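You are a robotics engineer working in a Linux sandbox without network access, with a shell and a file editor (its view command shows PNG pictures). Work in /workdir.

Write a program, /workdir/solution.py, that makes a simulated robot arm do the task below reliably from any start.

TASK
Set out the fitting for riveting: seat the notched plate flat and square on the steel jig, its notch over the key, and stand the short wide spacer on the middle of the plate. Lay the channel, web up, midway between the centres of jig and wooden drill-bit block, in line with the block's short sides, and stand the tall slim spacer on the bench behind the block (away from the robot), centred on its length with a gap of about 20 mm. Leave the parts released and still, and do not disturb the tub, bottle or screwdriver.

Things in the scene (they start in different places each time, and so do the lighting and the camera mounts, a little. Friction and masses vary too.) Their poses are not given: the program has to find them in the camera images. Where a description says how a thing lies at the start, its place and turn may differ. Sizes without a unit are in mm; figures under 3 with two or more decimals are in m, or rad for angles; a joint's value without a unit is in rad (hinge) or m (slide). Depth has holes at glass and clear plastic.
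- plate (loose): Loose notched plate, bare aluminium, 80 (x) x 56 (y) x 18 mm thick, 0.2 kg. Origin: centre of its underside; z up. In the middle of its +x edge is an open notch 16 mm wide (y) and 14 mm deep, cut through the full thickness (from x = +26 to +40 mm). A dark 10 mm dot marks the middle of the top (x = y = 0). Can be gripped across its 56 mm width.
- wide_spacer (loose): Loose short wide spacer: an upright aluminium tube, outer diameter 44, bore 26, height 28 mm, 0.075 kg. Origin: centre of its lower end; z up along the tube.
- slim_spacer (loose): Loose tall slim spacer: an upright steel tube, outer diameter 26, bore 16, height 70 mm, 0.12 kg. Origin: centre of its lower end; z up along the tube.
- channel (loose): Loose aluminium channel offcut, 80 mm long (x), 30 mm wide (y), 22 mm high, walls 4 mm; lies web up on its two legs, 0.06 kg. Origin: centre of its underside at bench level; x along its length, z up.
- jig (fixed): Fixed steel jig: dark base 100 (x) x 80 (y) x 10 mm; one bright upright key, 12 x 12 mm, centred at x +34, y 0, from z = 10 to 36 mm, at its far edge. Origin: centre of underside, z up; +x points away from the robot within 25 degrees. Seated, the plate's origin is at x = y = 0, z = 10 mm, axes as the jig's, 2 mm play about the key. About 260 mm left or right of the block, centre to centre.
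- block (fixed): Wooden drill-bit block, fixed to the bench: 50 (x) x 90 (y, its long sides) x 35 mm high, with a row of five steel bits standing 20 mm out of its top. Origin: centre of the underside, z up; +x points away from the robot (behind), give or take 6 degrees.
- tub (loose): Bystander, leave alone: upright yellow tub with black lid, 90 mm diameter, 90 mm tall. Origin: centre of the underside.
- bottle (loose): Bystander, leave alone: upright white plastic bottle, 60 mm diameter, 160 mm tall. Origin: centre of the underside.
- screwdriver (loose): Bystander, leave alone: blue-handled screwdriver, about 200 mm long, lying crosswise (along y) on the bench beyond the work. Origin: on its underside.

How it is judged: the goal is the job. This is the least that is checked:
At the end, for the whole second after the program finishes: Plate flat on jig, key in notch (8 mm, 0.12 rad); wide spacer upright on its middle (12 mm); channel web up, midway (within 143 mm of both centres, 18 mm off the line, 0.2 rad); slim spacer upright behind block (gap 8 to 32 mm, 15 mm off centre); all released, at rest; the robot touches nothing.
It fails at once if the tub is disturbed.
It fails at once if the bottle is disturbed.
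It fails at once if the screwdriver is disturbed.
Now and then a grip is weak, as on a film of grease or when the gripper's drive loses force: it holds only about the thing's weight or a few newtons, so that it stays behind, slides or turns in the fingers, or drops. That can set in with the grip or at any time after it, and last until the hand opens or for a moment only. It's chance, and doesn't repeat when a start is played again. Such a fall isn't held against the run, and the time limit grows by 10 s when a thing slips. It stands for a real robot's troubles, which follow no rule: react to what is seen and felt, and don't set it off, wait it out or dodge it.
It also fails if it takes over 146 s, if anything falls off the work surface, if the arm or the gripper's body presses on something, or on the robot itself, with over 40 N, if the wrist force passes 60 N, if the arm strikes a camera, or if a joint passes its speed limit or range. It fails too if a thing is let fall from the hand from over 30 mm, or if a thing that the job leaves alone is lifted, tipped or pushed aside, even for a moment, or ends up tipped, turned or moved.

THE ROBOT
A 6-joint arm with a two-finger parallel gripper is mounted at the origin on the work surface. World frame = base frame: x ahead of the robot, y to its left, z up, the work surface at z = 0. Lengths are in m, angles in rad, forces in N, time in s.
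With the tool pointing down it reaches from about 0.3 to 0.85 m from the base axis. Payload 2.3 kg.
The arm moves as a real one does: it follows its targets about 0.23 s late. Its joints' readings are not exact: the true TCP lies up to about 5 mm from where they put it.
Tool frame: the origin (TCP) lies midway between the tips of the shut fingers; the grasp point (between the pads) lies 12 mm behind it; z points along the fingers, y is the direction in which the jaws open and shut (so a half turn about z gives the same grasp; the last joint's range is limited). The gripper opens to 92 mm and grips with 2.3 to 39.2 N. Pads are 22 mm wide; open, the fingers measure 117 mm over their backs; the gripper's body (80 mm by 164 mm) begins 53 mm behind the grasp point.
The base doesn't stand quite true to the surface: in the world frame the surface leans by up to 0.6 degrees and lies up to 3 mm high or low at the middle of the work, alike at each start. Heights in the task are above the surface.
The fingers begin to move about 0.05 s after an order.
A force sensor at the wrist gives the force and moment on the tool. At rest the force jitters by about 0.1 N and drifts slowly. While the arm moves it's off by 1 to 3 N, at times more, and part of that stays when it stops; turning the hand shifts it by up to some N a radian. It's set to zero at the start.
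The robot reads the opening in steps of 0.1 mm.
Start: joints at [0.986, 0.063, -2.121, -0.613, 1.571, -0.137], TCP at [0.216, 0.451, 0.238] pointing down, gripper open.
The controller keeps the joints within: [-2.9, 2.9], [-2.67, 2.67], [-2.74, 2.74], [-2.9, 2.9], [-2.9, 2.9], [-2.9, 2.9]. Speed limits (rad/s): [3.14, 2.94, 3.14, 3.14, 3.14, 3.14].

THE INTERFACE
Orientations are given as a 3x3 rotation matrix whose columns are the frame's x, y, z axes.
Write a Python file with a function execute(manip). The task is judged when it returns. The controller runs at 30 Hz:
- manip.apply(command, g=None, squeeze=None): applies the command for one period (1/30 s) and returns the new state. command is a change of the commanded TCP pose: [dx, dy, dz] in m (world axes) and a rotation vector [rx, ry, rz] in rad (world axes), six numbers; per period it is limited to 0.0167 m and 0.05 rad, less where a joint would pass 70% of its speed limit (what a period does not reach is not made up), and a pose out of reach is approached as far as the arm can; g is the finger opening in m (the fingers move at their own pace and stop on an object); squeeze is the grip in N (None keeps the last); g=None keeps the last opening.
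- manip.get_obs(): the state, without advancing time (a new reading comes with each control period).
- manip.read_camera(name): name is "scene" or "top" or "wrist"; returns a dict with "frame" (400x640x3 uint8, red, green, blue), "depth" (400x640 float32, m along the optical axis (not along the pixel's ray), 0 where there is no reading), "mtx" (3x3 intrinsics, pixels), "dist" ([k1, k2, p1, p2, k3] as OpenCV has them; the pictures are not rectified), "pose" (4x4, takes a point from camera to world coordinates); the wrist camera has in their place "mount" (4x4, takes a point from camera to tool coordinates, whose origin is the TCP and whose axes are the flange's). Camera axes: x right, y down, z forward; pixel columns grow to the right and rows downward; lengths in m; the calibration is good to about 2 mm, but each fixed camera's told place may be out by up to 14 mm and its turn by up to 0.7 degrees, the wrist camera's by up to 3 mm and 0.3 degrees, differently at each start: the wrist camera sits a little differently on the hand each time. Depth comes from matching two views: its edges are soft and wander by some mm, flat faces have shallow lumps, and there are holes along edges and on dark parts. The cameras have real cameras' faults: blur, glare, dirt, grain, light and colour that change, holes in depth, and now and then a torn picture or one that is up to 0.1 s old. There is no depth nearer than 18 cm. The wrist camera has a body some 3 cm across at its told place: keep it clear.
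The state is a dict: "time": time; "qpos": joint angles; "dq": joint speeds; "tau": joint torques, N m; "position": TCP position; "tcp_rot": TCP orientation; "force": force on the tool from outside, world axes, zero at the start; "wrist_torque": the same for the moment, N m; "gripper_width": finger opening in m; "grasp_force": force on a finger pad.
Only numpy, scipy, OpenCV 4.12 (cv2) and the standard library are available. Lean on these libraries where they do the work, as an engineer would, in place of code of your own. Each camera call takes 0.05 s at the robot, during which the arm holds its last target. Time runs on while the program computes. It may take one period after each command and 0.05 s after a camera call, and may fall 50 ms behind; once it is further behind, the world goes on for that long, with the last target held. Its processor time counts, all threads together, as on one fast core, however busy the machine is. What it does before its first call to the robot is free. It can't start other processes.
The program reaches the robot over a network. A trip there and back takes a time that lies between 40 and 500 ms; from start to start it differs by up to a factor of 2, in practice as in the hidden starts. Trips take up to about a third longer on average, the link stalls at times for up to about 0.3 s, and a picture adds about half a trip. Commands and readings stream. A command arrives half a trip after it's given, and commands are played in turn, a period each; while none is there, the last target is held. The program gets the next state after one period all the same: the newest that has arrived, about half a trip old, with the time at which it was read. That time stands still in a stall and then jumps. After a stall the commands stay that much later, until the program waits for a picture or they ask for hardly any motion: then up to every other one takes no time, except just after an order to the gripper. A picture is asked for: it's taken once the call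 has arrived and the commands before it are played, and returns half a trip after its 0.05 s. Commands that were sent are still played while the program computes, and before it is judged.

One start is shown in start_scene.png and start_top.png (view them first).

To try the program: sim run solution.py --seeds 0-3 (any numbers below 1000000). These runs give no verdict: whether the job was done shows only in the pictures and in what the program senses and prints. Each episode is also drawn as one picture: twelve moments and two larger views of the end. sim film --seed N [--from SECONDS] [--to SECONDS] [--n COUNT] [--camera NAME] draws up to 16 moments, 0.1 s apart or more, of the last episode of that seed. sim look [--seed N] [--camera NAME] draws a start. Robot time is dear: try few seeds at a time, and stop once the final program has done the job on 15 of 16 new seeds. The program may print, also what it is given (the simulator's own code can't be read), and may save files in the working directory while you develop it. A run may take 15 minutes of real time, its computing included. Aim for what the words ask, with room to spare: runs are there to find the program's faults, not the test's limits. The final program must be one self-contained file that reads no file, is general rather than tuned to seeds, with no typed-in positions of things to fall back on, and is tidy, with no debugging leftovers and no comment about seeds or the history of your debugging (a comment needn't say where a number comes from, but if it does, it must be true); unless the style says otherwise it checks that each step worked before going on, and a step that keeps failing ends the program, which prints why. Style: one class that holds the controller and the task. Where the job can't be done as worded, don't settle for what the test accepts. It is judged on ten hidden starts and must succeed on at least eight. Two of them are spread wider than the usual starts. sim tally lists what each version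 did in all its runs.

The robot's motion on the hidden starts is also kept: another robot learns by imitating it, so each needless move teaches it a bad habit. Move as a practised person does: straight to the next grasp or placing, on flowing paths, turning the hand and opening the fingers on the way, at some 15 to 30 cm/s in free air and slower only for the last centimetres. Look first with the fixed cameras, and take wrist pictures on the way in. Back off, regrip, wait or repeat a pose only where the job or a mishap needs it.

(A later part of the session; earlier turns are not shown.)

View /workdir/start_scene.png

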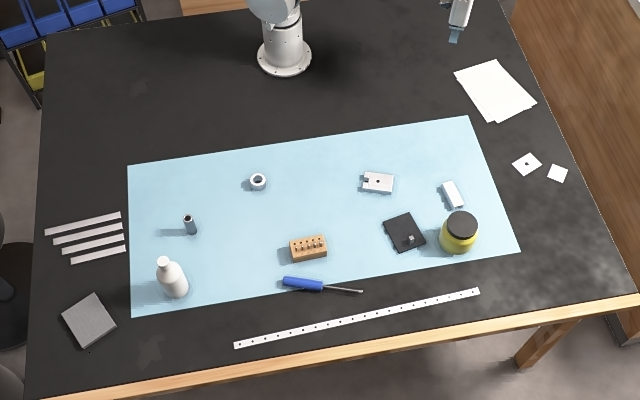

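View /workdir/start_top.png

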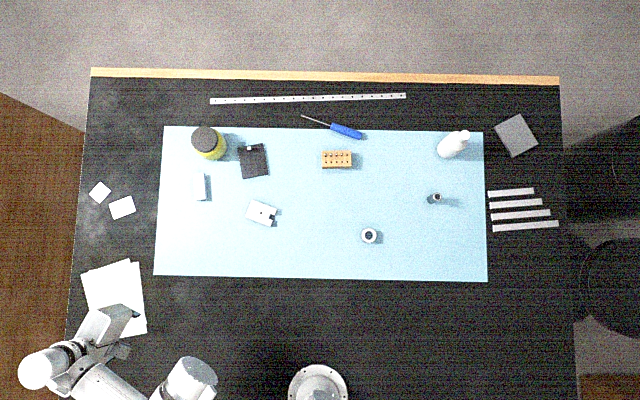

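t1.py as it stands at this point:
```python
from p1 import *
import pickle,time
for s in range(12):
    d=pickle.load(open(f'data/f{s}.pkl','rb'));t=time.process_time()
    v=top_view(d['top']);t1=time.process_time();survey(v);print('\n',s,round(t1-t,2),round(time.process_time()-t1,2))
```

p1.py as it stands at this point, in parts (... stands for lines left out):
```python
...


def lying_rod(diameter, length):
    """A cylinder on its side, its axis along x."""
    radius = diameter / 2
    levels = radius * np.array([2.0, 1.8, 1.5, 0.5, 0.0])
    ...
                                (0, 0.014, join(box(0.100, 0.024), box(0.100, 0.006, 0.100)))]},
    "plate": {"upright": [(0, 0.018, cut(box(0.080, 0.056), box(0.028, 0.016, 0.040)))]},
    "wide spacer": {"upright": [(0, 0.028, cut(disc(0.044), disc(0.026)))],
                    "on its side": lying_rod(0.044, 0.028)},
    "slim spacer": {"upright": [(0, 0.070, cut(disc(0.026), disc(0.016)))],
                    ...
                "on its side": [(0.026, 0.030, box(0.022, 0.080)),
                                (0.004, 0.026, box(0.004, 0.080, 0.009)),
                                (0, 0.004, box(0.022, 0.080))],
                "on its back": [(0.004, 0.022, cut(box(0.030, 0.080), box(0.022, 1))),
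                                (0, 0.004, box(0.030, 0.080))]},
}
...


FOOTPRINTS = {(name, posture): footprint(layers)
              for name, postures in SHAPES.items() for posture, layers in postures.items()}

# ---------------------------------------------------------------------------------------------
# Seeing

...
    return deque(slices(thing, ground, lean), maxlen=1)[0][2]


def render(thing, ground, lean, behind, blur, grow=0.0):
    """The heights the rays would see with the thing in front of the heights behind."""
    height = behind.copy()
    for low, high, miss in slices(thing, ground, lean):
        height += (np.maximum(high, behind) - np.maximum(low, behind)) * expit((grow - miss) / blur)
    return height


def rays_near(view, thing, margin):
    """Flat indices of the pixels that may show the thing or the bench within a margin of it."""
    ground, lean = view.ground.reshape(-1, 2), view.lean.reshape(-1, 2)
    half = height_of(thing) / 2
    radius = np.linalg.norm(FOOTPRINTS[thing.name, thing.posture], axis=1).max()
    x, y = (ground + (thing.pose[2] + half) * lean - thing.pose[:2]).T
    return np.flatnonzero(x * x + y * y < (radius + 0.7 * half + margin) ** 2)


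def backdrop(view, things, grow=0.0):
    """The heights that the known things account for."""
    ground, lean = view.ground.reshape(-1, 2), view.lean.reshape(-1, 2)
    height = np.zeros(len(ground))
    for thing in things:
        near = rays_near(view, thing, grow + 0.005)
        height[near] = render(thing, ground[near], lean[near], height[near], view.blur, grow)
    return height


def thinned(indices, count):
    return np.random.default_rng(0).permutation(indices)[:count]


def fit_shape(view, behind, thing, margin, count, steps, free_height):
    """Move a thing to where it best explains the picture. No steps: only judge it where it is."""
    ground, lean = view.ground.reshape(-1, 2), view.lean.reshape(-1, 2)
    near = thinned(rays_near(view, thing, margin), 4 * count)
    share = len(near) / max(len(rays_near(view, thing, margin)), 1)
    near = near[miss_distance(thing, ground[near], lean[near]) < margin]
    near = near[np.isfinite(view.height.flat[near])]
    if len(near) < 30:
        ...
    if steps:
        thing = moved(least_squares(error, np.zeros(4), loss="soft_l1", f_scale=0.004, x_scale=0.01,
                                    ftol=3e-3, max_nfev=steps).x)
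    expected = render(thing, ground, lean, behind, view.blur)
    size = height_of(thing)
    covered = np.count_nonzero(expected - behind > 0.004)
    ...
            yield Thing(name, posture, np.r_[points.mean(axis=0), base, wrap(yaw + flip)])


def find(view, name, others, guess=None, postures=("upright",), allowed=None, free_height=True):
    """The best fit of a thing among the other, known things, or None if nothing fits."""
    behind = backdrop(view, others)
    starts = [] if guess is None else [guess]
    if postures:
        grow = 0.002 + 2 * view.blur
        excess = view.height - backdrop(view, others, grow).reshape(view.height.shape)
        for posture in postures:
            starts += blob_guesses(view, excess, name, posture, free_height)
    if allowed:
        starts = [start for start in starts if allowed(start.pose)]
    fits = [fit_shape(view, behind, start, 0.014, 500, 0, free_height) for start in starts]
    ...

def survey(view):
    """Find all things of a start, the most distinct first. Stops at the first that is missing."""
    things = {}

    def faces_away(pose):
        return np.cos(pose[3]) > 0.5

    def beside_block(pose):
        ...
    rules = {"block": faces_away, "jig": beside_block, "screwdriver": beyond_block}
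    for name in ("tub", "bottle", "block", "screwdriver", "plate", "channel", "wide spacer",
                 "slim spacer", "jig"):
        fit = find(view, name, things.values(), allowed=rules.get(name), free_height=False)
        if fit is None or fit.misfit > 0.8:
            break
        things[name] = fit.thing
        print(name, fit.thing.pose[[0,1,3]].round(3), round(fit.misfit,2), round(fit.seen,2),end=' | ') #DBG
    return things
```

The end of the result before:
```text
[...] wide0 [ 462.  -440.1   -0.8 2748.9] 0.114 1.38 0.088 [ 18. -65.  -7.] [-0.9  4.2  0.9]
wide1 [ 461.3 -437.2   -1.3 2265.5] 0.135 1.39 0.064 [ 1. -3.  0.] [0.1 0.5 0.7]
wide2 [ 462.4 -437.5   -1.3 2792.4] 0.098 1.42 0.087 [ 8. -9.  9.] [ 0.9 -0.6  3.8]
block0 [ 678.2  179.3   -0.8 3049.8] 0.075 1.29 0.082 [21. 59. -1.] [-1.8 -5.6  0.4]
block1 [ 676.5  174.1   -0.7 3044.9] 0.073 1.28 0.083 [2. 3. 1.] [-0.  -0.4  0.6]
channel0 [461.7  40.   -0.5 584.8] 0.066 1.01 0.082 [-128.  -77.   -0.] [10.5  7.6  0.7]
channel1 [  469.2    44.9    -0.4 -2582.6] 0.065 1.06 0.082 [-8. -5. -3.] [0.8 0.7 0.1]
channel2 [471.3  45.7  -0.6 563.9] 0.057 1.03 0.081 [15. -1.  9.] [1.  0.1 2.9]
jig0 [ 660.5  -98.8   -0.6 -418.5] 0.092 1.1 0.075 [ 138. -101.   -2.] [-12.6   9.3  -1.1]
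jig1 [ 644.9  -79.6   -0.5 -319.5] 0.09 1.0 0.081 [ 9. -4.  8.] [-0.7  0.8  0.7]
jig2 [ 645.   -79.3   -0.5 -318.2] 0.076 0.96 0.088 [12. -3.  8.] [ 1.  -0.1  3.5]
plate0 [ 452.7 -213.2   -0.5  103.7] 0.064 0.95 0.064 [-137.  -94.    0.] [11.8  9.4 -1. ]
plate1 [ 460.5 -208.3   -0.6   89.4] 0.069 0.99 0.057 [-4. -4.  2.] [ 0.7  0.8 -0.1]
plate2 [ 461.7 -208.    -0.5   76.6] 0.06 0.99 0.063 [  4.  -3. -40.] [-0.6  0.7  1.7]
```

```bash
cd /workdir; python3 - <<'E'
s=open('p1.py').read()
a=s.index('def rays_near');b=s.index('def backdrop')
s=s[:a]+'''def rays_near(view, thing, margin):
    """Flat indices of a window of pixels that shows the thing and a margin round it."""
    half = height_of(thing) / 2
    radius = RADII[thing.name, thing.posture] + 0.7 * half + margin
    offset = view.ground[::6, ::6] + (thing.pose[2] + half) * view.lean[::6, ::6] - thing.pose[:2]
    close = np.hypot(offset[..., 0], offset[..., 1]) < radius + 2 * view.pixel
    left, upper, wide, high = 6 * np.array(cv2.boundingRect(close.astype(np.uint8)))
    rows, columns = view.height.shape
    return (np.arange(upper, min(upper + high, rows))[:, None] * columns
            + np.arange(left, min(left + wide, columns))).ravel()


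'''+s[b:]
s=s.replace('''              for name, postures in SHAPES.items() for posture, layers in postures.items()}
''','''              for name, postures in SHAPES.items() for posture, layers in postures.items()}
RADII = {key: np.linalg.norm(points, axis=1).max() for key, points in FOOTPRINTS.items()}
''')
s=s.replace('''        near = rays_near(view, thing, grow + 0.005)
        height[near] = render(thing, ground[near], lean[near], height[near], view.blur, grow)
''','''        near = rays_near(view, thing, grow + 0.005)
        if len(near):
            height[near] = render(thing, ground[near], lean[near], height[near], view.blur, grow)
''')
s=s.replace('''def thinned(indices, count):
    return np.random.default_rng(0).permutation(indices)[:count]


''','')
s=s.replace('''    near = thinned(rays_near(view, thing, margin), 4 * count)
    share = len(near) / max(len(rays_near(view, thing, margin)), 1)
''','''    window = rays_near(view, thing, margin)
    near = np.random.default_rng(0).permutation(window)[:4 * count]
    share = len(near) / max(len(window), 1)
''')
s=s.replace('''def find(view, name, others, guess=None, postures=("upright",), allowed=None, free_height=True):
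    """The best fit of a thing among the other, known things, or None if nothing fits."""
    behind = backdrop(view, others)
    starts = [] if guess is None else [guess]
    if postures:
        grow = 0.002 + 2 * view.blur
        excess = view.height - backdrop(view, others, grow).reshape(view.height.shape)
        for posture in postures:
            starts += blob_guesses(view, excess, name, posture, free_height)
''','''def find(view, behind, name, guess=None, postures=(), allowed=None, free_height=False):
    """The best fit of a thing in front of a backdrop, or None.

    The search starts from the guess and from whatever looks like one of the postures.
    """
    starts = [] if guess is None else [guess]
    excess = view.height - cv2.dilate(behind.reshape(view.height.shape), np.ones((5, 5), np.uint8))
    for posture in postures:
        starts += blob_guesses(view, excess, name, posture, free_height)
''')
s=s.replace('def backdrop(view, things, grow=0.0)','def backdrop(view, things)').replace('grow + 0.005','0.005').replace('view.blur, grow)','view.blur)').replace('blur, grow=0.0)','blur)').replace('expit((grow - miss) / blur)','expit(-miss / blur)')
s=s.replace('''    things = {}

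''','''    things = {}
    behind = backdrop(view, [])

''').replace('find(view, name, things.values(), allowed=rules.get(name), free_height=False)','find(view, behind, name, postures=["upright"], allowed=rules.get(name))')
s=s.replace('''        things[name] = fit.thing
''','''        things[name] = fit.thing
        behind = np.maximum(behind, backdrop(view, [fit.thing]))
''')
open('p1.py','w').write(s)
E
export OMP_NUM_THREADS=1 OPENBLAS_NUM_THREADS=1; python3 t1.py | cut -c1-420
cat > p2.py <<'E'


def held_shift(view, holes, thing, hand, width):
    """How far a held part lies from where it is thought to be, and how badly its outline fits.

    The part is too near for depth, so its outline is that of the hole it leaves in the picture.
    Only the stretch that shows ahead of the fingers and between them is used.
    """
    ground, lean = view.ground.reshape(-1, 2), view.lean.reshape(-1, 2)
    near = rays_near(view, thing, 0.01)
    tips = hand[2] - view.plane @ [hand[0], hand[1], 1]
    ahead, aside = turned(ground[near] + tips * lean[near] - hand[:2], -hand[3]).T
    near = near[(ahead > 0.018) | ((ahead > 0.005) & (abs(aside) < width / 2 - 0.006))]
    near = near[abs(miss_distance(thing, ground[near], lean[near])) < 0.007]
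    ground, lean = ground[near], lean[near]
    covered = holes.flat[near] | (view.height.flat[near] > thing.pose[2] - 0.004)

    def error(shift, blur):
        shifted = thing._replace(pose=thing.pose + [*shift, 0, 0])
        return expit((0.0005 - miss_distance(shifted, ground, lean)) / blur) - covered

    shift = np.zeros(2)
    for blur in (0.0015, 0.0006):
        shift = least_squares(error, shift, args=(blur,), x_scale=0.01, ftol=1e-3, max_nfev=6).x
    return shift, np.mean(abs(error(shift, 0.0002)))


# ---------------------------------------------------------------------------------------------
# Moving

PERIOD = 1 / 30
TRAVEL_SPEED = 0.27
APPROACH_SPEED = 0.15
TURN_SPEED = 1.2
WRIST_RANGE = 2.85       # of the last joint, a little short of its limit
WRIST_OFFSET = 0.068     # of the hand, sideways from the plane in which the arm folds
WRIST_LENGTH = 0.22      # from the fingertips back to about the wrist
MARGIN = 0.02            # kept between the moving hand and other things
UP = np.array([0, 0, 1.0, 0, 0])


def rotation_of(hand):
    hand = np.asarray(hand)
    roll = np.full(hand.shape[:-1], np.pi)
    return Rotation.from_euler("ZYX", np.stack([hand[..., 3], hand[..., 4], roll], axis=-1))


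def within_range(hand, spare=0.0):
    """The hand pose with its yaw as the last joint will have it, or None if that is out of range."""
    wrist = hand[:2] + turned([WRIST_LENGTH * np.sin(hand[4]), 0], hand[3])
    radius = np.linalg.norm(wrist)
    if not 0.27 < radius < 0.87:
        return None
    heading = np.arctan2(wrist[1], wrist[0]) - np.arcsin(WRIST_OFFSET / radius)
    twist = wrap(hand[3] - heading)
    if abs(twist) > WRIST_RANGE - spare - abs(hand[4]):
        return None
    return np.r_[hand[:3], heading + twist, hand[4]]


def hand_points(opening):
    """Points on the fingers, the gripper's body, the camera and the wrist, in the tool frame."""
    inner, outer = opening / 2, opening / 2 + 0.0125
    grids = [([-0.011, 0, 0.011], [-outer, -inner, inner, outer], [0, -0.025]),
             ([-0.015, 0.015], [-outer - 0.01, outer + 0.01], [-0.045]),
             (np.linspace(-0.04, 0.04, 5), np.linspace(-0.082, 0.082, 9), [-0.065]),
             ([-0.04, 0.04], np.linspace(-0.082, 0.082, 5), [-0.11]),
             ([0.055, 0.095], [-0.005, 0.037], [-0.132, -0.17]),
             ([-0.06, 0, 0.06], [-0.06, 0, 0.06], [-WRIST_LENGTH])]
    return np.array([point for grid in grids for point in itertools.product(*grid)])


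def body_points(thing):
    """Points that cover a thing's underside and top, heights above the bench."""
    xy = turned(FOOTPRINTS[thing.name, thing.posture][::3], thing.pose[3]) + thing.pose[:2]
    return np.vstack([np.c_[xy, np.full(len(xy), thing.pose[2] + z)] for z in (0, height_of(thing))])


def distance_to(thing, points):
    """Distance of points (heights above the bench) from a thing and all that lies beneath it."""
    x, y = np.moveaxis(turned(points[..., :2] - thing.pose[:2], -thing.pose[3]), -1, 0)
    layers = ENVELOPES.get(thing.name, layers_of(thing))
    return np.min([np.maximum(outline(x, y), points[..., 2] - thing.pose[2] - top)
                   for _, top, outline in layers], axis=0)


def flowing(poses, speeds, blend):
    """One pose per period along straight legs, with the start, corners and stop rounded off."""
    poses = np.array(poses)
    legs = np.diff(poses, axis=0)
    times = np.maximum(np.linalg.norm(legs[:, :3], axis=1) / speeds,
                       np.linalg.norm(legs[:, 3:], axis=1) / TURN_SPEED)
    times = np.r_[0, np.cumsum(times + 1e-6)]
    window = np.hanning(round(blend / PERIOD) + 2)[1:-1]
    ticks = PERIOD * np.arange(2 - len(window), np.ceil(times[-1] / PERIOD) + len(window))
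    path = np.array([np.interp(ticks, times, column) for column in poses.T]).T
    nearest = min(0.33, *np.linalg.norm(poses[[0, -1], :2], axis=1))
    path[:, :2] *= np.maximum(nearest / np.linalg.norm(path[:, :2], axis=1), 1)[:, None]
    return convolve(path, window[:, None] / window.sum(), mode="valid", method="direct")


# ---------------------------------------------------------------------------------------------
# The task

# width: across the jaws; grip: the fingertips' height over the part's underside; turns: the yaws
# that leave the part the same; reference: what its place is measured from; stand_off: how far
# short of that place the hand looks at it, and how high the part is then; tolerance: m, rad.
Part = namedtuple("Part", "width grip turns reference stand_off tolerance")
ANY_TURN = np.radians(np.arange(0, 360, 15))
PARTS = {
    "plate": Part(0.056, 0.005, [0], ["jig"], (0.025, 0.062), (0.004, 0.06)),
    "wide spacer": Part(0.044, 0.009, ANY_TURN, ["plate"], (0.030, 0.070), (0.006, np.pi)),
    "channel": Part(0.030, 0.007, [0, np.pi], ["jig", "block"], (0.0, 0.090), (0.006, 0.09)),
    "slim spacer": Part(0.026, 0.040, ANY_TURN, ["block"], (0.070, 0.082), (0.007, np.pi)),
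}
JIG_TOP, KEY_TOP = 0.010, 0.036
SPACER_GAP = 0.020
FULL_OPENING = 0.092
SQUEEZE = 22.0
PICTURE_AGE = 0.09       # of a picture, against the state that arrives with it
GOOD_FIT, POOR_FIT = 0.24, 0.65
TRIES = 6

# The hand pose for gripping and, if the part can go straight to its place, for putting it there.
Plan = namedtuple("Plan", "pick place width opening room")
# A held part: as it lay, the hand pose that gripped it (height above the bench), the grip's width.
Load = namedtuple("Load", "thing hand width")


class RivetingSetup:
    """Drives the arm and sets out the four parts."""

    def __init__(self, manip):
        self.manip = manip
        self.state = manip.get_obs()
        self.history = deque([self.state], maxlen=30)
        self.command = self.hand_pose(self.state)
        self.command = self.home = within_range(self.command)
        self.opening = self.state["gripper_width"]
        self.load = None
        self.bench = 0.0             # the bench's height in the world, where last looked at
        self.wrist_rays = None
        self.things = {}
        self.top_error = np.zeros(2)  # what to add to the top camera's positions
        self.coarse = set()          # things seen only by the top camera
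        self.astray = set()          # parts that may lie in any posture, off their last known place
        self.askew = set()           # parts that do not lie flat
        self.done = set()

    # ----- the job

    def run(self):
        self.look_over_bench()
        tries = dict.fromkeys(PARTS, 0)
        while len(self.done) < len(PARTS):
            name = self.next_part()
            tries[name] += 1
            if tries[name] > TRIES:
                raise RuntimeError(f"the {name} is not in place after {TRIES} tries")
            self.handle(name)
        self.settle(0.002, 0.01)

    def handle(self, name):
        """One try: pick a part up and put it in its place, or down where it can be gripped better."""
        if not self.approach(name):
            return
        thing = self.things[name]
        plan = self.plan_grasp(thing)
        if not self.pick(thing, plan):
            return
        if plan.place is None:
            self.lay_down(thing)
        elif self.place(name, plan.place):
            self.check(name)

    def next_part(self):
        """The first part of the shortest round, among those that have room to be moved now."""
        todo = [name for name in PARTS if name not in self.done]
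        ready = [name for name in todo if name != "wide spacer" or "plate" in self.done]
        lost = [name for name in ready if name in self.astray]
        if lost:
            return lost[0]
        goals = {name: self.goal(name).pose[:2] for name in todo}

        def length(order):
            stops = [xy for name in order for xy in (self.things[name].pose[:2], goals[name])]
            return np.linalg.norm(np.diff([self.command[:2], *stops], axis=0), axis=1).sum()

        rounds = [order for order in itertools.permutations(todo) if order[0] in ready
                  and not ("plate" in todo and "wide spacer" in order[:order.index("plate")])]
        firsts = list(dict.fromkeys(order[0] for order in sorted(rounds, key=length)))
        rooms = {}
        for name in firsts:
            rooms[name] = self.plan_grasp(self.things[name]).room
            if rooms[name] > 0.008:
                break
        return max(rooms, key=rooms.get)

    def goal(self, name):
        """The part as it should end up."""
        jig, block = self.things["jig"].pose, self.things["block"].pose
        if name == "plate":
            pose = np.r_[jig[:2], JIG_TOP, jig[3]]
        elif name == "wide spacer":
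            plate = self.things["plate"] if "plate" in self.done else self.goal("plate")
            pose = np.r_[plate.pose[:2], JIG_TOP + height_of(plate), plate.pose[3]]
        elif name == "channel":
            pose = np.r_[(jig[:2] + block[:2]) / 2, 0, block[3]]
        else:
            radius = PARTS[name].width / 2
            for gap in np.linspace(SPACER_GAP, SPACER_GAP - 0.007, 8):
                pose = np.r_[block[:2] + turned([0.025 + gap + radius, 0], block[3]), 0, block[3]]
                if distance_to(self.things["screwdriver"], pose[:3]) > radius + 0.005:
                    break
        return Thing(name, "upright", pose)

    # ----- choosing how to grip

    def plan_grasp(self, thing):
        """The grasp, and the placing that goes with it, with the most room and the least turning."""
        name, part = thing.name, PARTS[thing.name]
        spare = 0.08 if name in self.coarse else 0.0
        if thing.posture == "upright":
            width = part.width
            yaws = thing.pose[3] + np.union1d(part.turns, [np.pi])
            slides = [0, -0.015, 0.015] if width < RADII[name, "upright"] else [0]
            picks = [np.r_[thing.pose[:2] + turned([slide, 0], yaw), thing.pose[2] + part.grip, yaw, 0]
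                     for yaw in yaws for slide in slides]
        else:
            width = 0.080 if name == "channel" else part.width
            centre = thing.pose[:3] + [0, 0, max(height_of(thing) / 2, 0.021)]
            picks = [np.r_[centre, thing.pose[3] + turn, tilt]
                     for turn, tilt in ((0, np.pi / 4), (np.pi, -np.pi / 4))]
            picks = [pick + np.r_[rotation_of(pick).apply([0, 0, 0.012]), 0, 0] for pick in picks]
        opening = min(width + 0.026, FULL_OPENING)
        picks = [pick for pick in (within_range(pick, spare) for pick in picks) if pick is not None]
        if not picks:
            raise RuntimeError(f"the {name} is out of reach")
        rooms = self.room(picks, hand_points(opening), name)
        goal = self.goal(name)
        direct = thing.posture == "upright" and name not in self.askew
        goal_room = min(distance_to(other, body_points(goal)).min() for other in self.others(name)
                        if other.name in PARTS and other.name not in part.reference)

        options = []
        for pick, room in zip(picks, rooms):
            offset = turned(pick[:2] - thing.pose[:2], -pick[3]) * (thing.posture == "upright")
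            cost = (pick[3] - self.command[3]) ** 2 + 300 * np.linalg.norm(offset)
            options.append((cost + 200, pick, None, room))
            for turn in part.turns if direct else []:
                yaw = pick[3] - thing.pose[3] + goal.pose[3] + turn
                facing = wrap(yaw - goal.pose[3])
                if len(part.turns) > 2 and abs(facing) > 0.3:
                    continue
                place = within_range(np.r_[goal.pose[:2] + turned(offset, yaw), goal.pose[2] + part.grip, yaw, 0],
                                     0.05 + spare)
                if place is not None:
                    options.append((cost + (place[3] - pick[3]) ** 2 + 4 * facing ** 2, pick, place, room))

        place_rooms = {}
        best = (np.inf, None)
        for cost, pick, place, room in sorted(options, key=lambda option: option[0]):
            if cost > best[0]:
                break
            if place is not None:
                key = tuple(place.round(4))
                if key not in place_rooms:
                    place_rooms[key] = self.room([place], hand_points(width + 0.016), name, "jig", "plate")[0]
                room = min(room, place_rooms[key])
            cost += 1500 * max(0.014 - room, 0) + 1000 * (room < 0.002)
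            if cost < best[0]:
                best = (cost, Plan(pick, place, width, opening, min(room, goal_room)))
        return best[1]

    def others(self, *names):
        return [thing for name, thing in self.things.items() if name not in names]

    def gaps(self, hands, points, obstacles):
        """For each obstacle and hand pose (height above the bench), the points' least distance."""
        hands = np.asarray(hands)
        points = points @ rotation_of(hands).as_matrix().transpose(0, 2, 1) + hands[:, None, :3]
        return np.array([distance_to(thing, points).min(axis=1) for thing in obstacles])

    def room(self, hands, points, *ignored):
        return self.gaps(hands, points, self.others(*ignored)).min(axis=0)

    def load_points(self):
        """Points on the held part, in the tool frame."""
        thing, hand, _ = self.load
        return rotation_of(hand).inv().apply(body_points(thing) - hand[:3])

    # ----- picking and placing

    def approach(self, name):
        """Come in over a part, opening the fingers, and measure it. False if it has to be sought."""
        thing = self.things[name]
        if name in self.astray:
            hover = np.r_[thing.pose[:2], 0.15, self.command[3], 0]
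            hover = next(pose for pose in (within_range(hover), within_range(hover * [1, 1, 1, 0, 0]), self.home)
                         if pose is not None)
            opening = FULL_OPENING
        else:
            plan = self.plan_grasp(thing)
            hover = np.r_[thing.pose[:2], max(thing.pose[2] + height_of(thing) + 0.05, 0.085), plan.pick[3], 0]
            opening = plan.opening
        self.move(hover, opening=opening)
        self.settle(0.012, 0.07)
        if self.sight(name):
            return True
        self.search_from_top(name)
        return False

    def pick(self, thing, plan):
        """Descend on a part and grip it. False, with the fingers open again, if that fails."""
        name = thing.name
        if plan.room < 0:
            raise RuntimeError(f"there is no room to move the {name}")
        depth = thing.pose[2] + height_of(thing) - plan.pick[2]
        outcome = self.move(plan.pick, drop=max(depth, 0.01) + 0.022, creep=(0.012, 0.08),
                            opening=plan.opening, ignore=[name], force_limit=12)
        if outcome == "arrived":
            outcome = self.settle(0.004, 0.05, force_limit=12)
        if outcome == "arrived":
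            width = self.close_fingers()
            if abs(width - plan.width) < 0.004 or (name in self.askew and width > 0.01):
                hand = self.hand_pose(self.state) - self.bench * UP
                centre = hand[:2] + turned([turned(thing.pose[:2] - hand[:2], -hand[3])[0], 0], hand[3])
                self.load = Load(thing._replace(pose=np.r_[centre, thing.pose[2:]]), hand, width)
                return True
        print(f"could not grip the {name}")
        self.open_fingers(plan.opening)
        self.astray.add(name)
        return False

    def holding_at(self, hand):
        """The held part as it is when the hand, pointing down, has the given pose."""
        thing, grasp, _ = self.load
        turn = hand[3] - grasp[3]
        xy = hand[:2] + turned(thing.pose[:2] - grasp[:2], turn)
        return thing._replace(pose=np.r_[xy, thing.pose[2] + hand[2] - grasp[2], thing.pose[3] + turn])

    def hand_for(self, pose, yaw):
        """The hand pose, at a given yaw, that brings the held part to a position."""
        return np.r_[pose[:3] - self.holding_at(np.r_[0, 0, 0, yaw, 0]).pose[:3], yaw, 0]

    def place(self, name, planned):
        """Carry the held part to its place and let go of it there. False after a mishap."""
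        part = PARTS[name]
        back, height = part.stand_off
        facing = planned[3] - self.goal(name).pose[3]
        hover = self.hand_for(np.r_[self.goal(name).pose[:2] - turned([back, 0], planned[3]), height], planned[3])
        for attempt in range(2):
            outcome = self.move(hover, rise=0.025)
            if outcome == "arrived":
                outcome = self.settle(*((0.003, 0.02) if name == "plate" else (0.008, 0.05)))
            if outcome != "arrived" or not self.sight_place(name):
                break
            goal = self.goal(name).pose
            hand = self.hand_for(goal + [0, 0, 0.0003, 0], planned[3] + wrap(goal[3] + facing - planned[3]))
            creep = KEY_TOP - JIG_TOP + 0.006 if name == "plate" else 0.012
            outcome = self.move(hand, drop=max(creep + 0.008, 0.7 * (height - goal[2])), creep=(creep, 0.05),
                                ignore=["jig", "plate"], force_limit=7)
            if outcome == "arrived":
                outcome = self.settle(0.0015, 0.025, force_limit=7)
            short = self.command[2] - self.bench - hand[2]
            if outcome == "slipped" and short > 0.004:
                break
            if short < (0.014 if name == "plate" else 0.025):
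                self.let_go(Thing(name, "upright", goal))
                return True
            print(f"the {name} met something {1000 * short:.0f} mm above its place")
        self.lay_down(self.load.thing, slipped=True)
        return False

    def let_go(self, thing):
        """Open the fingers and rise until the wrist camera can see the part."""
        self.things[thing.name] = thing
        self.open_fingers(min(self.load.width + 0.016, FULL_OPENING))
        self.load = None
        top = thing.pose[2] + height_of(thing)
        hand = self.command - self.bench * UP
        back = -rotation_of(hand).apply([0, 0, top + 0.042 - hand[2]])
        self.follow(flowing([self.command, self.command + np.r_[back, 0, 0]], 0.2, 0.3))

    def check(self, name):
        """Look at a part just let go of, and note whether it is in its place."""
        goal = self.goal(name).pose
        distance, angle = PARTS[name].tolerance
        for _ in range(2):
            view, _ = self.wrist_view()
            fit = find(view, self.backdrop_for(view, name), name, self.things[name], free_height=True)
            if fit and fit.misfit < GOOD_FIT:
                error = fit.thing.pose - goal
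                if np.linalg.norm(error[:2]) < distance and abs(error[2]) < 0.004 and abs(wrap(error[3])) <= angle:
                    self.things[name] = fit.thing
                    self.done.add(name)
                    return
        print(f"the {name} is not in its place")
        self.astray.add(name)

    def lay_down(self, thing, slipped=False):
        """Put the held part down on the free bench: righted if tipped, turned if awkward to grip."""
        name = thing.name
        if slipped:
            self.finger_rest()
            if self.state["gripper_width"] < 0.003:
                print(f"the {name} slipped out of the fingers")
                self.load = None
                self.astray.add(name)
                return
            print(f"the {name} does not sit right in the fingers")
            self.load = self.load._replace(width=self.state["gripper_width"])
        grasp = self.load.hand
        unsure = slipped or name in self.askew
        yaw, tilt = self.command[3], 0.0
        if thing.posture != "upright":
            tilt = -grasp[4]
            thing = thing._replace(posture="on its side" if thing.posture == "on its back" else "upright")
        elif not unsure:
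            yaw -= 0.6 * np.sign(wrap(within_range(grasp * [1, 1, 1, 0, 0])[3] - yaw) or 1)
        hand, thing = self.free_spot(thing, yaw, tilt)
        creep = 0.04 if unsure else 0.012
        outcome = self.move(hand, rise=0.03, drop=creep + 0.015, creep=(creep, 0.045), force_limit=6)
        if outcome == "arrived":
            outcome = self.settle(0.0015, 0.025, force_limit=6)
        if outcome == "slipped" and self.command[2] - self.bench - hand[2] > 0.01:
            self.lay_down(self.load.thing, slipped=True)
            return
        self.let_go(thing)
        self.askew.discard(name)
        self.astray.add(name)

    def free_spot(self, thing, yaw, tilt):
        """The nearest place with room to put the held part down: the hand pose, and the part there."""
        held = self.load_points()
        points = np.vstack([held, hand_points(self.load.width + 0.016)])
        steps = np.mgrid[-0.24:0.241:0.03, -0.24:0.241:0.03].reshape(2, -1).T
        spots = self.command[:2] + steps[np.argsort(np.linalg.norm(steps, axis=1))]
        obstacles = self.others(thing.name) + [self.goal(name) for name in PARTS if name != thing.name]
        for xy, turn in itertools.product(spots, (0, 0.8, -0.8)):
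            hand = within_range(np.r_[xy, 0, yaw + turn, tilt], 0.05)
            if hand is None or not (0.33 < xy[0] and abs(xy[1]) < 0.48 and np.linalg.norm(xy) < 0.75):
                continue
            body = rotation_of(hand).apply(held)
            hand[2] = 0.0005 - body[:, 2].min()
            if self.gaps([hand], points, obstacles).min() > 0.03:
                yaw_there = thing.pose[3] + hand[3] - self.load.hand[3]
                return hand, thing._replace(pose=np.r_[xy + body[:, :2].mean(axis=0), 0, yaw_there])
        raise RuntimeError(f"there is no room to put the {thing.name} down")

    # ----- looking

    def look_over_bench(self):
        pictures = []
        for _ in range(4):
            pictures += [self.manip.read_camera("top") for _ in range(2)]
            view = top_view(pictures[-4:])
            self.things = survey(view) if view else {}
            if len(self.things) == len(SHAPES):
                self.coarse = set(self.things)
                return
        raise RuntimeError(f"the top camera shows only {sorted(self.things)}")

    def wrist_view(self):
        """A wrist picture as a view, and its large holes, which are what is held and the fingers."""
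        for _ in range(3):
            picture = self.manip.read_camera("wrist")
            self.note(self.manip.get_obs())
            if self.wrist_rays is None:
                self.wrist_rays = pixel_rays(picture, 2)
            hand = self.hand_at(self.state["time"] - PICTURE_AGE)
            tool = np.eye(4)
            tool[:3, :3], tool[:3, 3] = hand[1].as_matrix(), hand[0]
            camera = tool @ picture["mount"]
            depth = picture["depth"][::2, ::2]
            plane = bench_plane(self.wrist_rays, depth, camera)
            if plane is None:
                continue
            holes = cv2.medianBlur((picture["depth"] == 0).astype(np.uint8), 5)[::2, ::2]
            holes = cv2.morphologyEx(holes, cv2.MORPH_OPEN, np.ones((5, 5), np.uint8))
            view = make_view(self.wrist_rays, depth, camera, plane, 2)
            self.bench = plane @ [*hand[0][:2], 1]
            self.looked_from = self.hand_pose({"position": hand[0], "tcp_rot": tool[:3, :3]})
            return view, holes > 0
        raise RuntimeError("the wrist camera does not show the bench")

    def backdrop_for(self, view, name):
        hidden = [name, *self.astray] + ([self.load.thing.name] if self.load else [])
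        return backdrop(view, self.others(*hidden))

    def update(self, thing):
        """Take over a wrist measurement; the things only the top camera has seen follow suit."""
        if thing.name in self.coarse and thing.name not in self.astray:
            shift = thing.pose[:2] - self.things[thing.name].pose[:2]
            self.top_error = self.top_error + shift
            for name in self.coarse:
                self.things[name] = self.things[name]._replace(pose=self.things[name].pose + [*shift, 0, 0])
        self.coarse.discard(thing.name)
        self.things[thing.name] = thing

    def sight(self, name):
        """Measure a part that lies beneath the hand."""
        known = self.things[name]
        for attempt in range(3):
            widely = name in self.astray or attempt > 0
            view, _ = self.wrist_view()
            fit = find(view, self.backdrop_for(view, name), name, known,
                       postures=list(SHAPES[name]) if widely else [known.posture],
                       allowed=lambda pose: np.linalg.norm(pose[:2] - known.pose[:2]) < (0.2 if widely else 0.05),
                       free_height=widely or known.pose[2] > 0)
            if fit and fit.misfit < (GOOD_FIT if attempt < 2 else POOR_FIT):
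                pose = fit.thing.pose * [1, 1, fit.thing.pose[2] > 0.003, 1]
                self.update(fit.thing._replace(pose=pose))
                self.astray.discard(name)
                self.askew.discard(name)
                if fit.misfit >= GOOD_FIT:
                    self.askew.add(name)
                return True
        return False

    def sight_place(self, name):
        """Measure what a held part's place goes by, and the part in the fingers. False if it slipped."""
        references = PARTS[name].reference + ["screwdriver"] * (name == "slim spacer")
        for _ in range(3):
            view, holes = self.wrist_view()
            hand = self.looked_from
            held = self.holding_at(hand - self.bench * UP)
            shift, misfit = held_shift(view, holes, held, hand, self.load.width)
            if misfit > 0.2 or np.linalg.norm(shift) > 0.008:
                continue
            missing = []
            for reference in references:
                fit = find(view, self.backdrop_for(view, reference), reference, self.things[reference])
                if fit and fit.misfit < (POOR_FIT if reference == "screwdriver" else GOOD_FIT):
                    self.update(fit.thing)
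                elif reference in self.coarse and reference != "screwdriver":
                    missing.append(reference)
            if not missing:
                thing, grasp, _ = self.load
                pose = thing.pose + [*turned(shift, grasp[3] - hand[3]), 0, 0]
                self.load = self.load._replace(thing=thing._replace(pose=pose))
                return True
        return False

    def search_from_top(self, name):
        """Find a part that is not where it was expected, moving the arm aside if it hides it."""
        print(f"looking for the {name} with the top camera")
        for aside in (False, True):
            if aside:
                self.move(self.home)
                self.settle(0.02, 0.1)
            view = top_view([self.manip.read_camera("top") for _ in range(3)])
            if view is None:
                continue
            view = view._replace(ground=view.ground + self.top_error)
            fit = find(view, backdrop(view, self.others(name)), name, postures=list(SHAPES[name]),
                       allowed=lambda pose: np.linalg.norm(pose[:2]) < 0.9, free_height=True)
            if fit and fit.misfit < (POOR_FIT if aside else 0.4):
                self.things[name] = fit.thing
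                self.astray.add(name)
                return
        raise RuntimeError(f"the {name} is nowhere to be seen")

    # ----- the controller

    def hand_pose(self, state):
        """A state's hand pose, its yaw on the same turn as the command's."""
        yaw, tilt, _ = Rotation.from_matrix(state["tcp_rot"]).as_euler("ZYX")
        near = getattr(self, "command", np.zeros(5))[3]
        return np.r_[state["position"], near + wrap(yaw - near), tilt]

    def hand_at(self, time):
        """The hand's position and rotation at a recent time."""
        times = [state["time"] for state in self.history]
        index = np.interp(time, times, range(len(times)))
        before, after = self.history[int(index)], self.history[int(np.ceil(index))]
        share = index % 1
        rotation = Rotation.from_matrix([before["tcp_rot"], after["tcp_rot"]]).mean([1 - share, share])
        return (1 - share) * before["position"] + share * after["position"], rotation

    def note(self, state):
        self.state = state
        if state["time"] > self.history[-1]["time"]:
            self.history.append(state)

    def step(self, target, **gripper):
        turn = (rotation_of(target) * rotation_of(self.command).inv()).as_rotvec()
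        self.note(self.manip.apply(np.r_[target[:3] - self.command[:3], turn], **gripper))
        self.command = target

    def move(self, goal, rise=0.0, drop=0.0, creep=(0.0, APPROACH_SPEED), opening=None, ignore=(),
             force_limit=20):
        """Go to a hand pose (height above the bench) by the lowest path that is clear.

        The path first goes up by rise, and ends going down by drop, the last stretch of that
        (creep: its length and speed) slowly.
        """
        opening = self.opening if opening is None else opening
        points = hand_points(self.load.width if self.load else max(opening, self.opening))
        if self.load:
            points = np.vstack([points, self.load_points()])
            ignore = [*ignore, self.load.thing.name]
        obstacles = self.others(*ignore)
        start = self.command - self.bench * UP
        far = np.linalg.norm(goal[:2] - start[:2]) > 0.1
        speeds = np.array([0.2, *[TRAVEL_SPEED if far else APPROACH_SPEED] * 3, APPROACH_SPEED, creep[1]])
        over = goal + drop * UP
        if not far and drop:
            over[2] = max(over[2], 0.7 * start[2] + 0.3 * over[2] - 0.01)
        best = (-np.inf, None, None)
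        for extra, share in ((None, 0.3), (0, 0.25), (0.025, 0.25), (0.025, 0.05), (0.06, 0.2), (0.06, 0),
                             (0.11, 0.15), (0.11, 0), (0.16, 0)):
            lifted = start + rise * UP
            middle = [lifted + (over - lifted) * part for part in (share, 1 - share)]
            if extra is not None:
                middle[0][2] = middle[1][2] = max(lifted[2], over[2]) + extra
            path = flowing([start, lifted, *middle, over, goal + creep[0] * UP, goal], speeds, 0.43 if far else 0.3)
            samples = np.vstack([start, path[::2], goal])
            gaps = self.gaps(samples, points, obstacles)
            wanted = np.full(gaps.shape, MARGIN)
            for end in (0, -1):
                away = np.linalg.norm(samples[:, :2] - samples[end, :2], axis=1)
                wanted = np.minimum(wanted, gaps[:, [end]] + 0.15 * away - 0.003)
            spare = (gaps - wanted).min()
            if spare > best[0] + 0.002:
                best = (spare, path)
            if spare >= 0:
                break
        if not self.load and abs(opening - self.opening) > 1e-4:
            self.opening = opening
            return self.follow(best[1] + self.bench * UP, force_limit, g=opening)
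        return self.follow(best[1] + self.bench * UP, force_limit)

    def follow(self, path, force_limit=20, **gripper):
        """Play a path. Returns "arrived", "touched" or "slipped"."""
        self.force_zero = self.state["force"]
        for target in path:
            speed = target - self.command
            self.step(target, **gripper)
            gripper = {}
            outcome = self.mishap(force_limit, speed)
            if outcome:
                return outcome
        return "arrived"

    def mishap(self, force_limit, speed):
        """Stop the arm and say why, if it has met something or the held part has slipped."""
        if np.linalg.norm(self.state["force"] - self.force_zero) > force_limit:
            here = self.hand_pose(self.state)
            count = int(np.ceil(max(np.linalg.norm((here - self.command)[:3]) / 0.012,
                                    np.linalg.norm((here - self.command)[3:]) / 0.04, 1)))
            for target in np.linspace(self.command, here, count + 1)[1:]:
                self.step(target)
            for _ in range(8):
                self.step(self.command)
            return "touched"
        if self.load and abs(self.state["gripper_width"] - self.load.width) > 0.004:
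            thing = self.load.thing
            self.things[thing.name] = thing._replace(pose=np.r_[self.state["position"][:2], 0, thing.pose[3]])
            for share in np.linspace(1, 0, 7)[1:] * (speed[2] > -0.5 * np.linalg.norm(speed[:3])):
                self.step(self.command + share * speed)
            return "slipped"
        return None

    def settle(self, distance, speed, force_limit=20):
        """Let the arm catch up with its target. Returns as follow does."""
        for _ in range(30):
            error = self.hand_pose(self.state) - self.command
            earlier = self.history[-min(3, len(self.history))]
            moved = np.linalg.norm(self.state["position"] - earlier["position"])
            if (np.linalg.norm(error[:3]) < distance and np.linalg.norm(error[3:]) < 6 * distance
                    and moved <= speed * (self.state["time"] - earlier["time"])):
                break
            self.step(self.command)
            outcome = self.mishap(force_limit, np.zeros(5))
            if outcome:
                return outcome
        return "arrived"

    def finger_rest(self):
        """Wait until the fingers have stopped."""
        for _ in range(45):
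            self.step(self.command)
            if np.ptp([state["gripper_width"] for state in list(self.history)[-4:]]) < 0.0005:
                break

    def close_fingers(self):
        self.opening = 0.0
        self.step(self.command, g=0.0, squeeze=SQUEEZE)
        before = self.state["gripper_width"]
        for _ in range(30):
            self.step(self.command)
            if self.state["gripper_width"] < before - 0.002:
                break
        self.finger_rest()
        return self.state["gripper_width"]

    def open_fingers(self, opening):
        self.opening = opening
        before = self.state["gripper_width"]
        self.step(self.command, g=opening)
        for _ in range(30):
            if self.state["gripper_width"] > min(before + 0.001, opening - 0.002):
                break
            self.step(self.command)


def execute(manip):
    try:
        RivetingSetup(manip).run()
    except RuntimeError as error:
        print(f"stopped: {error}")
E
cat > harness.py <<'E'

# ======== development wrapper (not part of the solution)
import pickle, os, time as _t
np.set_printoptions(suppress=True, linewidth=200)
_exec=execute
class _Rec:
    def __init__(s,m): s.m=m; s.log=[]; s.pics=[]
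    def get_obs(s): return s.m.get_obs()
    def apply(s,c,**k):
        o=s.m.apply(c,**k); s.log.append((np.array(c),k,o,CUR[0].command.copy())); return o
    def read_camera(s,n):
        c=s.m.read_camera(n); s.pics.append((n,c,s.m.get_obs())); return c
CUR=[None]; EV=[]
def _say(*a):
    EV.append(f"{CUR[0].state['time']:.2f} "+' '.join(map(str,a)))
def _wrapm(n,show):
    f=getattr(RivetingSetup,n)
    def g(self,*a,**k):
        CUR[0]=self; r=f(self,*a,**k); _say(n,show(self,a,k,r)); return r
    setattr(RivetingSetup,n,g)
mm=lambda v:(np.asarray(v)*1000).round(1)
_wrapm('look_over_bench',lambda s,a,k,r:' '.join(f'{n}{mm(t.pose[[0,1,3]]).round()}' for n,t in s.things.items()))
_wrapm('move',lambda s,a,k,r:f'{mm(a[0])} {r}')
_wrapm('settle',lambda s,a,k,r:f"{r} F{(s.state['force']-s.force_zero).round(1)}")
_wrapm('pick',lambda s,a,k,r:f"{r} room {mm(a[1].room)} w {s.state['gripper_width']:.4f} gf {s.state['grasp_force']:.1f}")
_wrapm('wrist_view',lambda s,a,k,r:f"#{len(s.manip.pics)-1} bench {mm(s.bench)}")
_wrapm('check',lambda s,a,k,r:f"{a[0]} {a[0] in s.done} err {mm(s.things[a[0]].pose-s.goal(a[0]).pose)}")
_find=find;_held=held_shift;_print=print
def find(v,b,name,*a,**k):
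    r=_find(v,b,name,*a,**k)
    if CUR[0].things: _say('  find',name,r and (r.thing.posture,mm(r.thing.pose).tolist(),round(float(r.misfit),3),round(float(r.seen),2)))
    return r
def held_shift(v,h,t,hand,w):
    r=_held(v,h,t,hand,w);_say('  held',t.name,mm(turned(r[0],-hand[3])),round(r[1],3));return r
def print(*a,**k): _say('PRINT',*a)
def execute(manip):
    r=_Rec(manip)
    try: _exec(r)
    finally:
        key=int(abs(r.pics[0][1]['pose'][0,3])*1e7)
        open(f'data/r{key}.txt','w').write('\n'.join(EV)+'\n')
        _print('KEY',key)
        for e in EV:
            if 'PRINT' in e or ' check ' in e: _print(e)
        pickle.dump((r.log,r.pics),open(f'data/r{key}.pkl','wb'))
E
cat > mk.sh <<'E'
cat p1.py p2.py | grep -v '#DBG' > solution.py; cat solution.py harness.py $1 > dev.py
E
sh mk.sh; sim run dev.py --seeds 0; cat data/r4349913.txt
```

```text
tub [ 0.753  0.427 -2.045] 0.16 1.8 | bottle [ 0.747 -0.424 -2.084] 0.15 2.83 | block [ 0.72   0.104 -0.115] 0.14 1.34 | screwdriver [ 0.854 -0.032  1.987] 0.32 1.25 | plate [ 0.534  0.049 -2.523] 0.19 1.11 | channel [ 0.485 -0.313 -1.189] 0.17 1.31 | wide spacer [ 0.622  0.219 -2.259] 0.19 1.85 | slim spacer [ 0.42  -0.161 -3.055] 0.23 3.68 | jig [ 0.699 -0.151 -0.016] 0.21 0.96 | 
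 0 0.12 0.48
tub [0.701 0.374 0.766] 0.13 1.73 | bottle [ 0.683 -0.354  1.791] 0.18 2.64 | block [ 0.577 -0.069  0.118] 0.11 1.36 | screwdriver [ 0.817 -0.04   1.388] 0.27 1.25 | plate [ 0.513 -0.183  1.538] 0.17 1.15 | channel [ 0.462  0.317 -2.311] 0.18 1.34 | wide spacer [0.358 0.235 1.115] 0.29 2.0 | slim spacer [ 0.406 -0.425  3.075] 0.31 4.85 | jig [0.561 0.188 0.04 ] 0.25 1.0 | 
 1 0.12 0.57
tub [ 0.712  0.344 -2.025] 0.14 1.75 | bottle [ 0.717 -0.355  0.183] 0.18 2.68 | block [ 0.676  0.019 -0.012] 0.13 1.34 | screwdriver [ 0.759 -0.037  1.378] 0.3 1.25 | plate [ 0.501 -0.119  2.435] 0.17 1.12 | channel [0.602 0.29  2.582] 0.17 1.35 | wide spacer [ 0.532 -0.246  2.427] 0.27 1.92 | slim spacer [ 0.48   0.006 -2.167] 0.41 2.68 | jig [ 0.657 -0.234 -0.378] 0.25 0.97 | 
 2 0.07 0.45
tub [ 0.687  0.389 -2.301] 0.19 1.74 | bottle [ 0.7   -0.397 -3.092] 0.18 2.88 | block [ 0.644 -0.086 -0.019] 0.11 1.35 | screwdriver [ 0.816 -0.078  1.708] 0.31 1.28 | plate [0.489 0.04  2.136] 0.17 1.12 | channel [ 0.498 -0.157 -2.38 ] 0.22 1.32 | wide spacer [ 0.541  0.448 -1.204] 0.25 2.07 | slim spacer [ 0.565 -0.413 -3.009] 0.22 4.66 | jig [ 0.649  0.17  -0.166] 0.25 0.99 | 
 3 0.09 0.52
tub [0.732 0.34  1.07 ] 0.19 1.67 | bottle [ 0.729 -0.412  0.923] 0.2 2.91 | block [ 0.693  0.096 -0.138] 0.11 1.33 | screwdriver [ 0.762 -0.04   1.538] 0.33 1.28 | plate [ 0.628 -0.276  1.468] 0.16 1.12 | channel [ 0.547  0.028 -1.056] 0.16 1.28 | wide spacer [ 0.63   0.228 -2.207] 0.19 1.86 | slim spacer [ 0.454 -0.114  0.189] 0.23 3.38 | jig [ 0.671 -0.166 -0.31 ] 0.21 0.98 | 
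 4 0.11 0.5
tub [ 0.711  0.358 -2.449] 0.14 1.74 | bottle [ 0.689 -0.409 -2.145] 0.2 2.76 | block [ 0.636 -0.041 -0.074] 0.11 1.33 | screwdriver [ 0.796 -0.042  1.352] 0.28 1.26 | plate [ 0.601 -0.288 -2.632] 0.18 1.11 | channel [ 0.525 -0.037 -2.857] 0.15 1.28 | wide spacer [ 0.599  0.324 -2.354] 0.23 1.99 | slim spacer [ 0.49   0.051 -1.042] 0.33 3.11 | jig [ 0.658  0.22  -0.39 ] 0.24 0.99 | 
 5 0.09 0.42
tub [ 0.716  0.349 -2.025] 0.16 1.72 | bottle [ 0.732 -0.387  0.757] 0.2 2.75 | block [ 0.68   0.158 -0.069] 0.13 1.36 | screwdriver [ 0.834 -0.007  1.707] 0.23 1.26 | plate [ 0.542 -0.008 -2.39 ] 0.16 1.11 | channel [ 0.496  0.278 -0.062] 0.19 1.35 | wide spacer [ 0.528 -0.174 -2.17 ] 0.27 1.89 | slim spacer [ 0.461 -0.361 -0.242] 0.25 4.45 | jig [ 0.686 -0.099 -0.114] 0.22 0.98 | 
 6 0.08 0.47
tub [0.634 0.402 0.256] 0.17 1.74 | bottle [ 0.7   -0.415 -0.221] 0.15 2.91 | block [ 0.552 -0.032 -0.088] 0.13 1.35 | screwdriver [ 0.821 -0.048  1.554] 0.26 1.28 | plate [ 0.452  0.419 -0.193] 0.19 1.17 | channel [ 0.424 -0.04  -0.874] 0.17 1.3 | wide spacer [ 0.411  0.16  -2.828] 0.27 1.86 | slim spacer [ 0.512 -0.428 -2.726] 0.24 4.76 | jig [0.571 0.225 0.1  ] 0.22 0.99 | 
 7 0.07 0.26
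tub [0.777 0.507 0.956] 0.15 1.93 | bottle [ 0.786 -0.398  1.033] 0.15 2.85 | block [0.689 0.168 0.033] 0.12 1.42 | screwdriver [ 0.832 -0.111  1.524] 0.28 1.29 | plate [ 0.431  0.022 -0.918] 0.17 1.15 | channel [ 0.419 -0.449 -1.862] 0.2 1.34 | wide spacer [ 0.464 -0.1   -2.486] 0.23 1.83 | slim spacer [ 0.562  0.28  -0.607] 0.23 4.08 | jig [ 0.707 -0.093 -0.023] 0.27 0.97 | 
 8 0.1 0.45
tub [ 0.741  0.381 -2.209] 0.13 1.74 | bottle [ 0.789 -0.419 -2.592] 0.18 2.81 | block [ 0.712 -0.103  0.052] 0.13 1.34 | screwdriver [ 0.817 -0.09   1.412] 0.22 1.25 | plate [ 0.477  0.047 -2.879] 0.17 1.13 | channel [0.563 0.279 1.912] 0.15 1.33 | wide spacer [ 0.603 -0.271  2.344] 0.27 1.93 | slim spacer [ 0.526 -0.027  1.079] 0.26 3.34 | jig [0.694 0.153 0.333] 0.24 0.97 | 
 9 0.09 0.54
tub [0.739 0.406 1.035] 0.16 1.84 | bottle [ 0.734 -0.352  0.082] 0.14 2.68 | block [ 0.702  0.121 -0.002] 0.11 1.37 | screwdriver [ 0.793 -0.081  1.583] 0.26 1.32 | plate [ 0.494  0.33  -2.23 ] 0.16 1.18 | channel [ 0.383  0.206 -2.121] 0.16 1.38 | wide spacer [ 0.42  -0.186  0.112] 0.26 1.93 | slim spacer [ 0.466 -0.286  0.124] 0.24 4.09 | jig [ 0.681 -0.139  0.102] 0.26 0.99 | 
 10 0.09 0.47
tub [ 0.758  0.392 -2.219] 0.14 1.72 | bottle [ 0.724 -0.433  3.111] 0.18 2.89 | block [ 0.678  0.179 -0.097] 0.13 1.35 | screwdriver [ 0.812 -0.059  1.663] 0.32 1.25 | plate [ 0.464 -0.207  0.144] 0.15 1.17 | channel [ 0.471  0.047 -2.584] 0.17 1.29 | wide spacer [ 0.47  -0.436  2.054] 0.34 2.14 | slim spacer [0.572 0.387 2.999] 0.25 4.53 | jig [ 0.645 -0.076 -0.424] 0.25 0.98 | 
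 11 0.07 0.43
seed 0: ran (38.86 s, 0.51 s of it while the program computed)
  peaks (forces smoothed over 0.04 s; joint_speed as a share of its limit): {'wrist_N': 11.15, 'joint_speed': 0.43}
  printed:
    KEY 4349913
    11.35 check plate True err [ -1.1   0.6  -0.3 -15.7]
    20.73 check slim spacer True err [ 1.  -0.2 -0.4  0. ]
    28.86 check wide spacer True err [-0.1  0.9 -1.   0. ]
    37.15 check channel True err [ 0.5  0.  -0.3  0.5]
seed 0 drawn, picture: /workdir/pics/film_16_0.png
1 run
0.00 look_over_bench tub[ 754.  427. 1598.] bottle[ 748. -424.  859.] block[ 721.  104. -125.] screwdriver[ 854.  -31. 1994.] plate[  533.    49. -2541.] channel[  485.  -313. -1169.] wide spacer[  622.   218. -2668.] slim spacer[  419.  -161. -2936.] jig[ 699. -152.  -26.]
4.08 move [  532.8    48.8    85.  -2541.1     0. ] arrived
4.25 settle arrived F[-0.3 -2.2  0.4]
4.42 wrist_view #2 bench 2.4
4.42   find plate ('upright', [517.8, 52.5, 0.0, -2459.4], 0.065, 0.97)
5.31 move [  517.8    52.5     5.  -2459.4     0. ] arrived
5.49 settle arrived F[ 0.4 -0.4  0.4]
5.99 pick True room 68.0 w 0.0559 gf 22.0
8.54 move [ 658.5 -147.4   68.5  -26.5    0. ] arrived
8.86 settle arrived F[  7.5   1.4 -11.7]
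9.02 wrist_view #3 bench 1.4
9.02   held plate [ 0.4 -0.3] 0.029
9.02   find jig ('upright', [682.0, -150.1, 0.0, 36.3], 0.161, 0.6)
10.21 move [ 681.1 -149.8   16.8   36.3    0. ] arrived
10.48 settle arrived F[ 0.5  0.2 -0.3]
11.35 wrist_view #4 bench -1.7
11.35   find plate ('upright', [680.8, -149.5, 9.7, 20.6], 0.063, 1.02)
11.35 check plate True err [ -1.1   0.6  -0.3 -15.7]
12.82 move [ 402.  -159.7  120.   -56.     0. ] arrived
13.02 settle arrived F[ 0.8 -0.5 -1. ]
13.18 wrist_view #5 bench 1.4
13.18   find slim spacer ('upright', [402.2, -161.4, 0.0, -2935.8], 0.074, 3.4)
14.12 move [ 402.2 -161.4   40.   -56.     0. ] arrived
14.32 settle arrived F[-0.3 -0.1 -0.1]
14.82 pick True room 17.0 w 0.0248 gf 22.0
16.85 move [ 687.8  105.7  123.3 -125.1    0. ] arrived
17.18 settle arrived F[ 1.4 -0.2 -7.8]
17.35 wrist_view #6 bench 1.5
17.35   held slim spacer [-1.8  0.2] 0.019
17.35   find block ('upright', [701.8, 105.0, 0.0, -90.8], 0.114, 1.29)
17.35   find screwdriver ('upright', [839.6, -30.6, 0.0, 2011.6], 0.282, 0.21)
18.78 move [757.   99.8  41.6 -90.8   0. ] arrived
19.75 settle touched F[-4.4 -0.1  6.6]
20.73 wrist_view #7 bench -1.4
20.73   find slim spacer ('upright', [755.6, 100.0, -0.4, -90.8], 0.07, 3.45)
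20.73 check slim spacer True err [ 1.  -0.2 -0.4  0. ]
21.85 move [607.3 218.   85.  -50.4   0. ] arrived
22.06 settle arrived F[0.1 0.1 0.6]
22.39 wrist_view #8 bench 1.9
22.39   find wide spacer ('upright', [601.6, 221.7, 0.0, -371.6], 0.099, 1.47)
23.23 move [ 601.6  221.7    9.  -109.8    0. ] arrived
23.39 settle arrived F[-0.1 -0.  -0.1]
23.89 pick True room 45.8 w 0.0429 gf 22.0
25.82 move [ 651.4 -150.1   80.5   20.6    0. ] arrived
26.29 settle arrived F[ 3.7  1.7 -7. ]
26.47 wrist_view #9 bench 1.4
26.47   held wide spacer [ 0.5 -0.1] 0.025
26.47   find plate ('upright', [681.5, -149.1, 9.7, 19.0], 0.085, 1.0)
27.32 move [ 681.6 -148.9   38.8   19.     0. ] arrived
27.73 settle arrived F[-0.3  0.2 -0.3]
28.86 wrist_view #10 bench -7.0
28.86   find wide spacer ('upright', [681.4, -148.2, 27.0, 19.0], 0.108, 1.86)
28.86 check wide spacer True err [-0.1  0.9 -1.   0. ]
30.15 move [  464.8  -309.     85.  -1169.1     0. ] arrived
30.47 settle arrived F[-0.1 -1.4 -0.3]
30.69 wrist_view #11 bench 1.4
30.69   find channel ('upright', [467.4, -311.8, 0.0, -1146.4], 0.062, 1.0)
31.52 move [  467.4  -311.8     7.  -1146.4     0. ] arrived
31.69 settle arrived F[ 0.1  0.3 -0.5]
32.19 pick True room 17.0 w 0.0299 gf 22.0
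34.16 move [692.2 -22.6  98.4 -90.8   0. ] arrived
34.52 settle arrived F[ 4.1 -1.8 -7.6]
34.71 wrist_view #12 bench 1.4
34.71   held channel [ 1.  -0.1] 0.034
34.71   find jig ('upright', [682.7, -150.4, 0.0, 35.6], 0.618, 0.34)
34.71   find block ('upright', [701.4, 105.5, 0.0, -89.1], 0.095, 1.37)
35.74 move [691.  -22.2   8.7 -89.1   0. ] arrived
36.24 settle arrived F[ 0.  -0.1 -0.1]
37.15 wrist_view #13 bench 5.5
37.15   find channel ('upright', [692.1, -22.3, -0.3, -88.6], 0.061, 0.95)
37.15 check channel True err [ 0.5  0.  -0.3  0.5]
37.48 settle arrived F[ 0.1 -0.7 -0.2]
```

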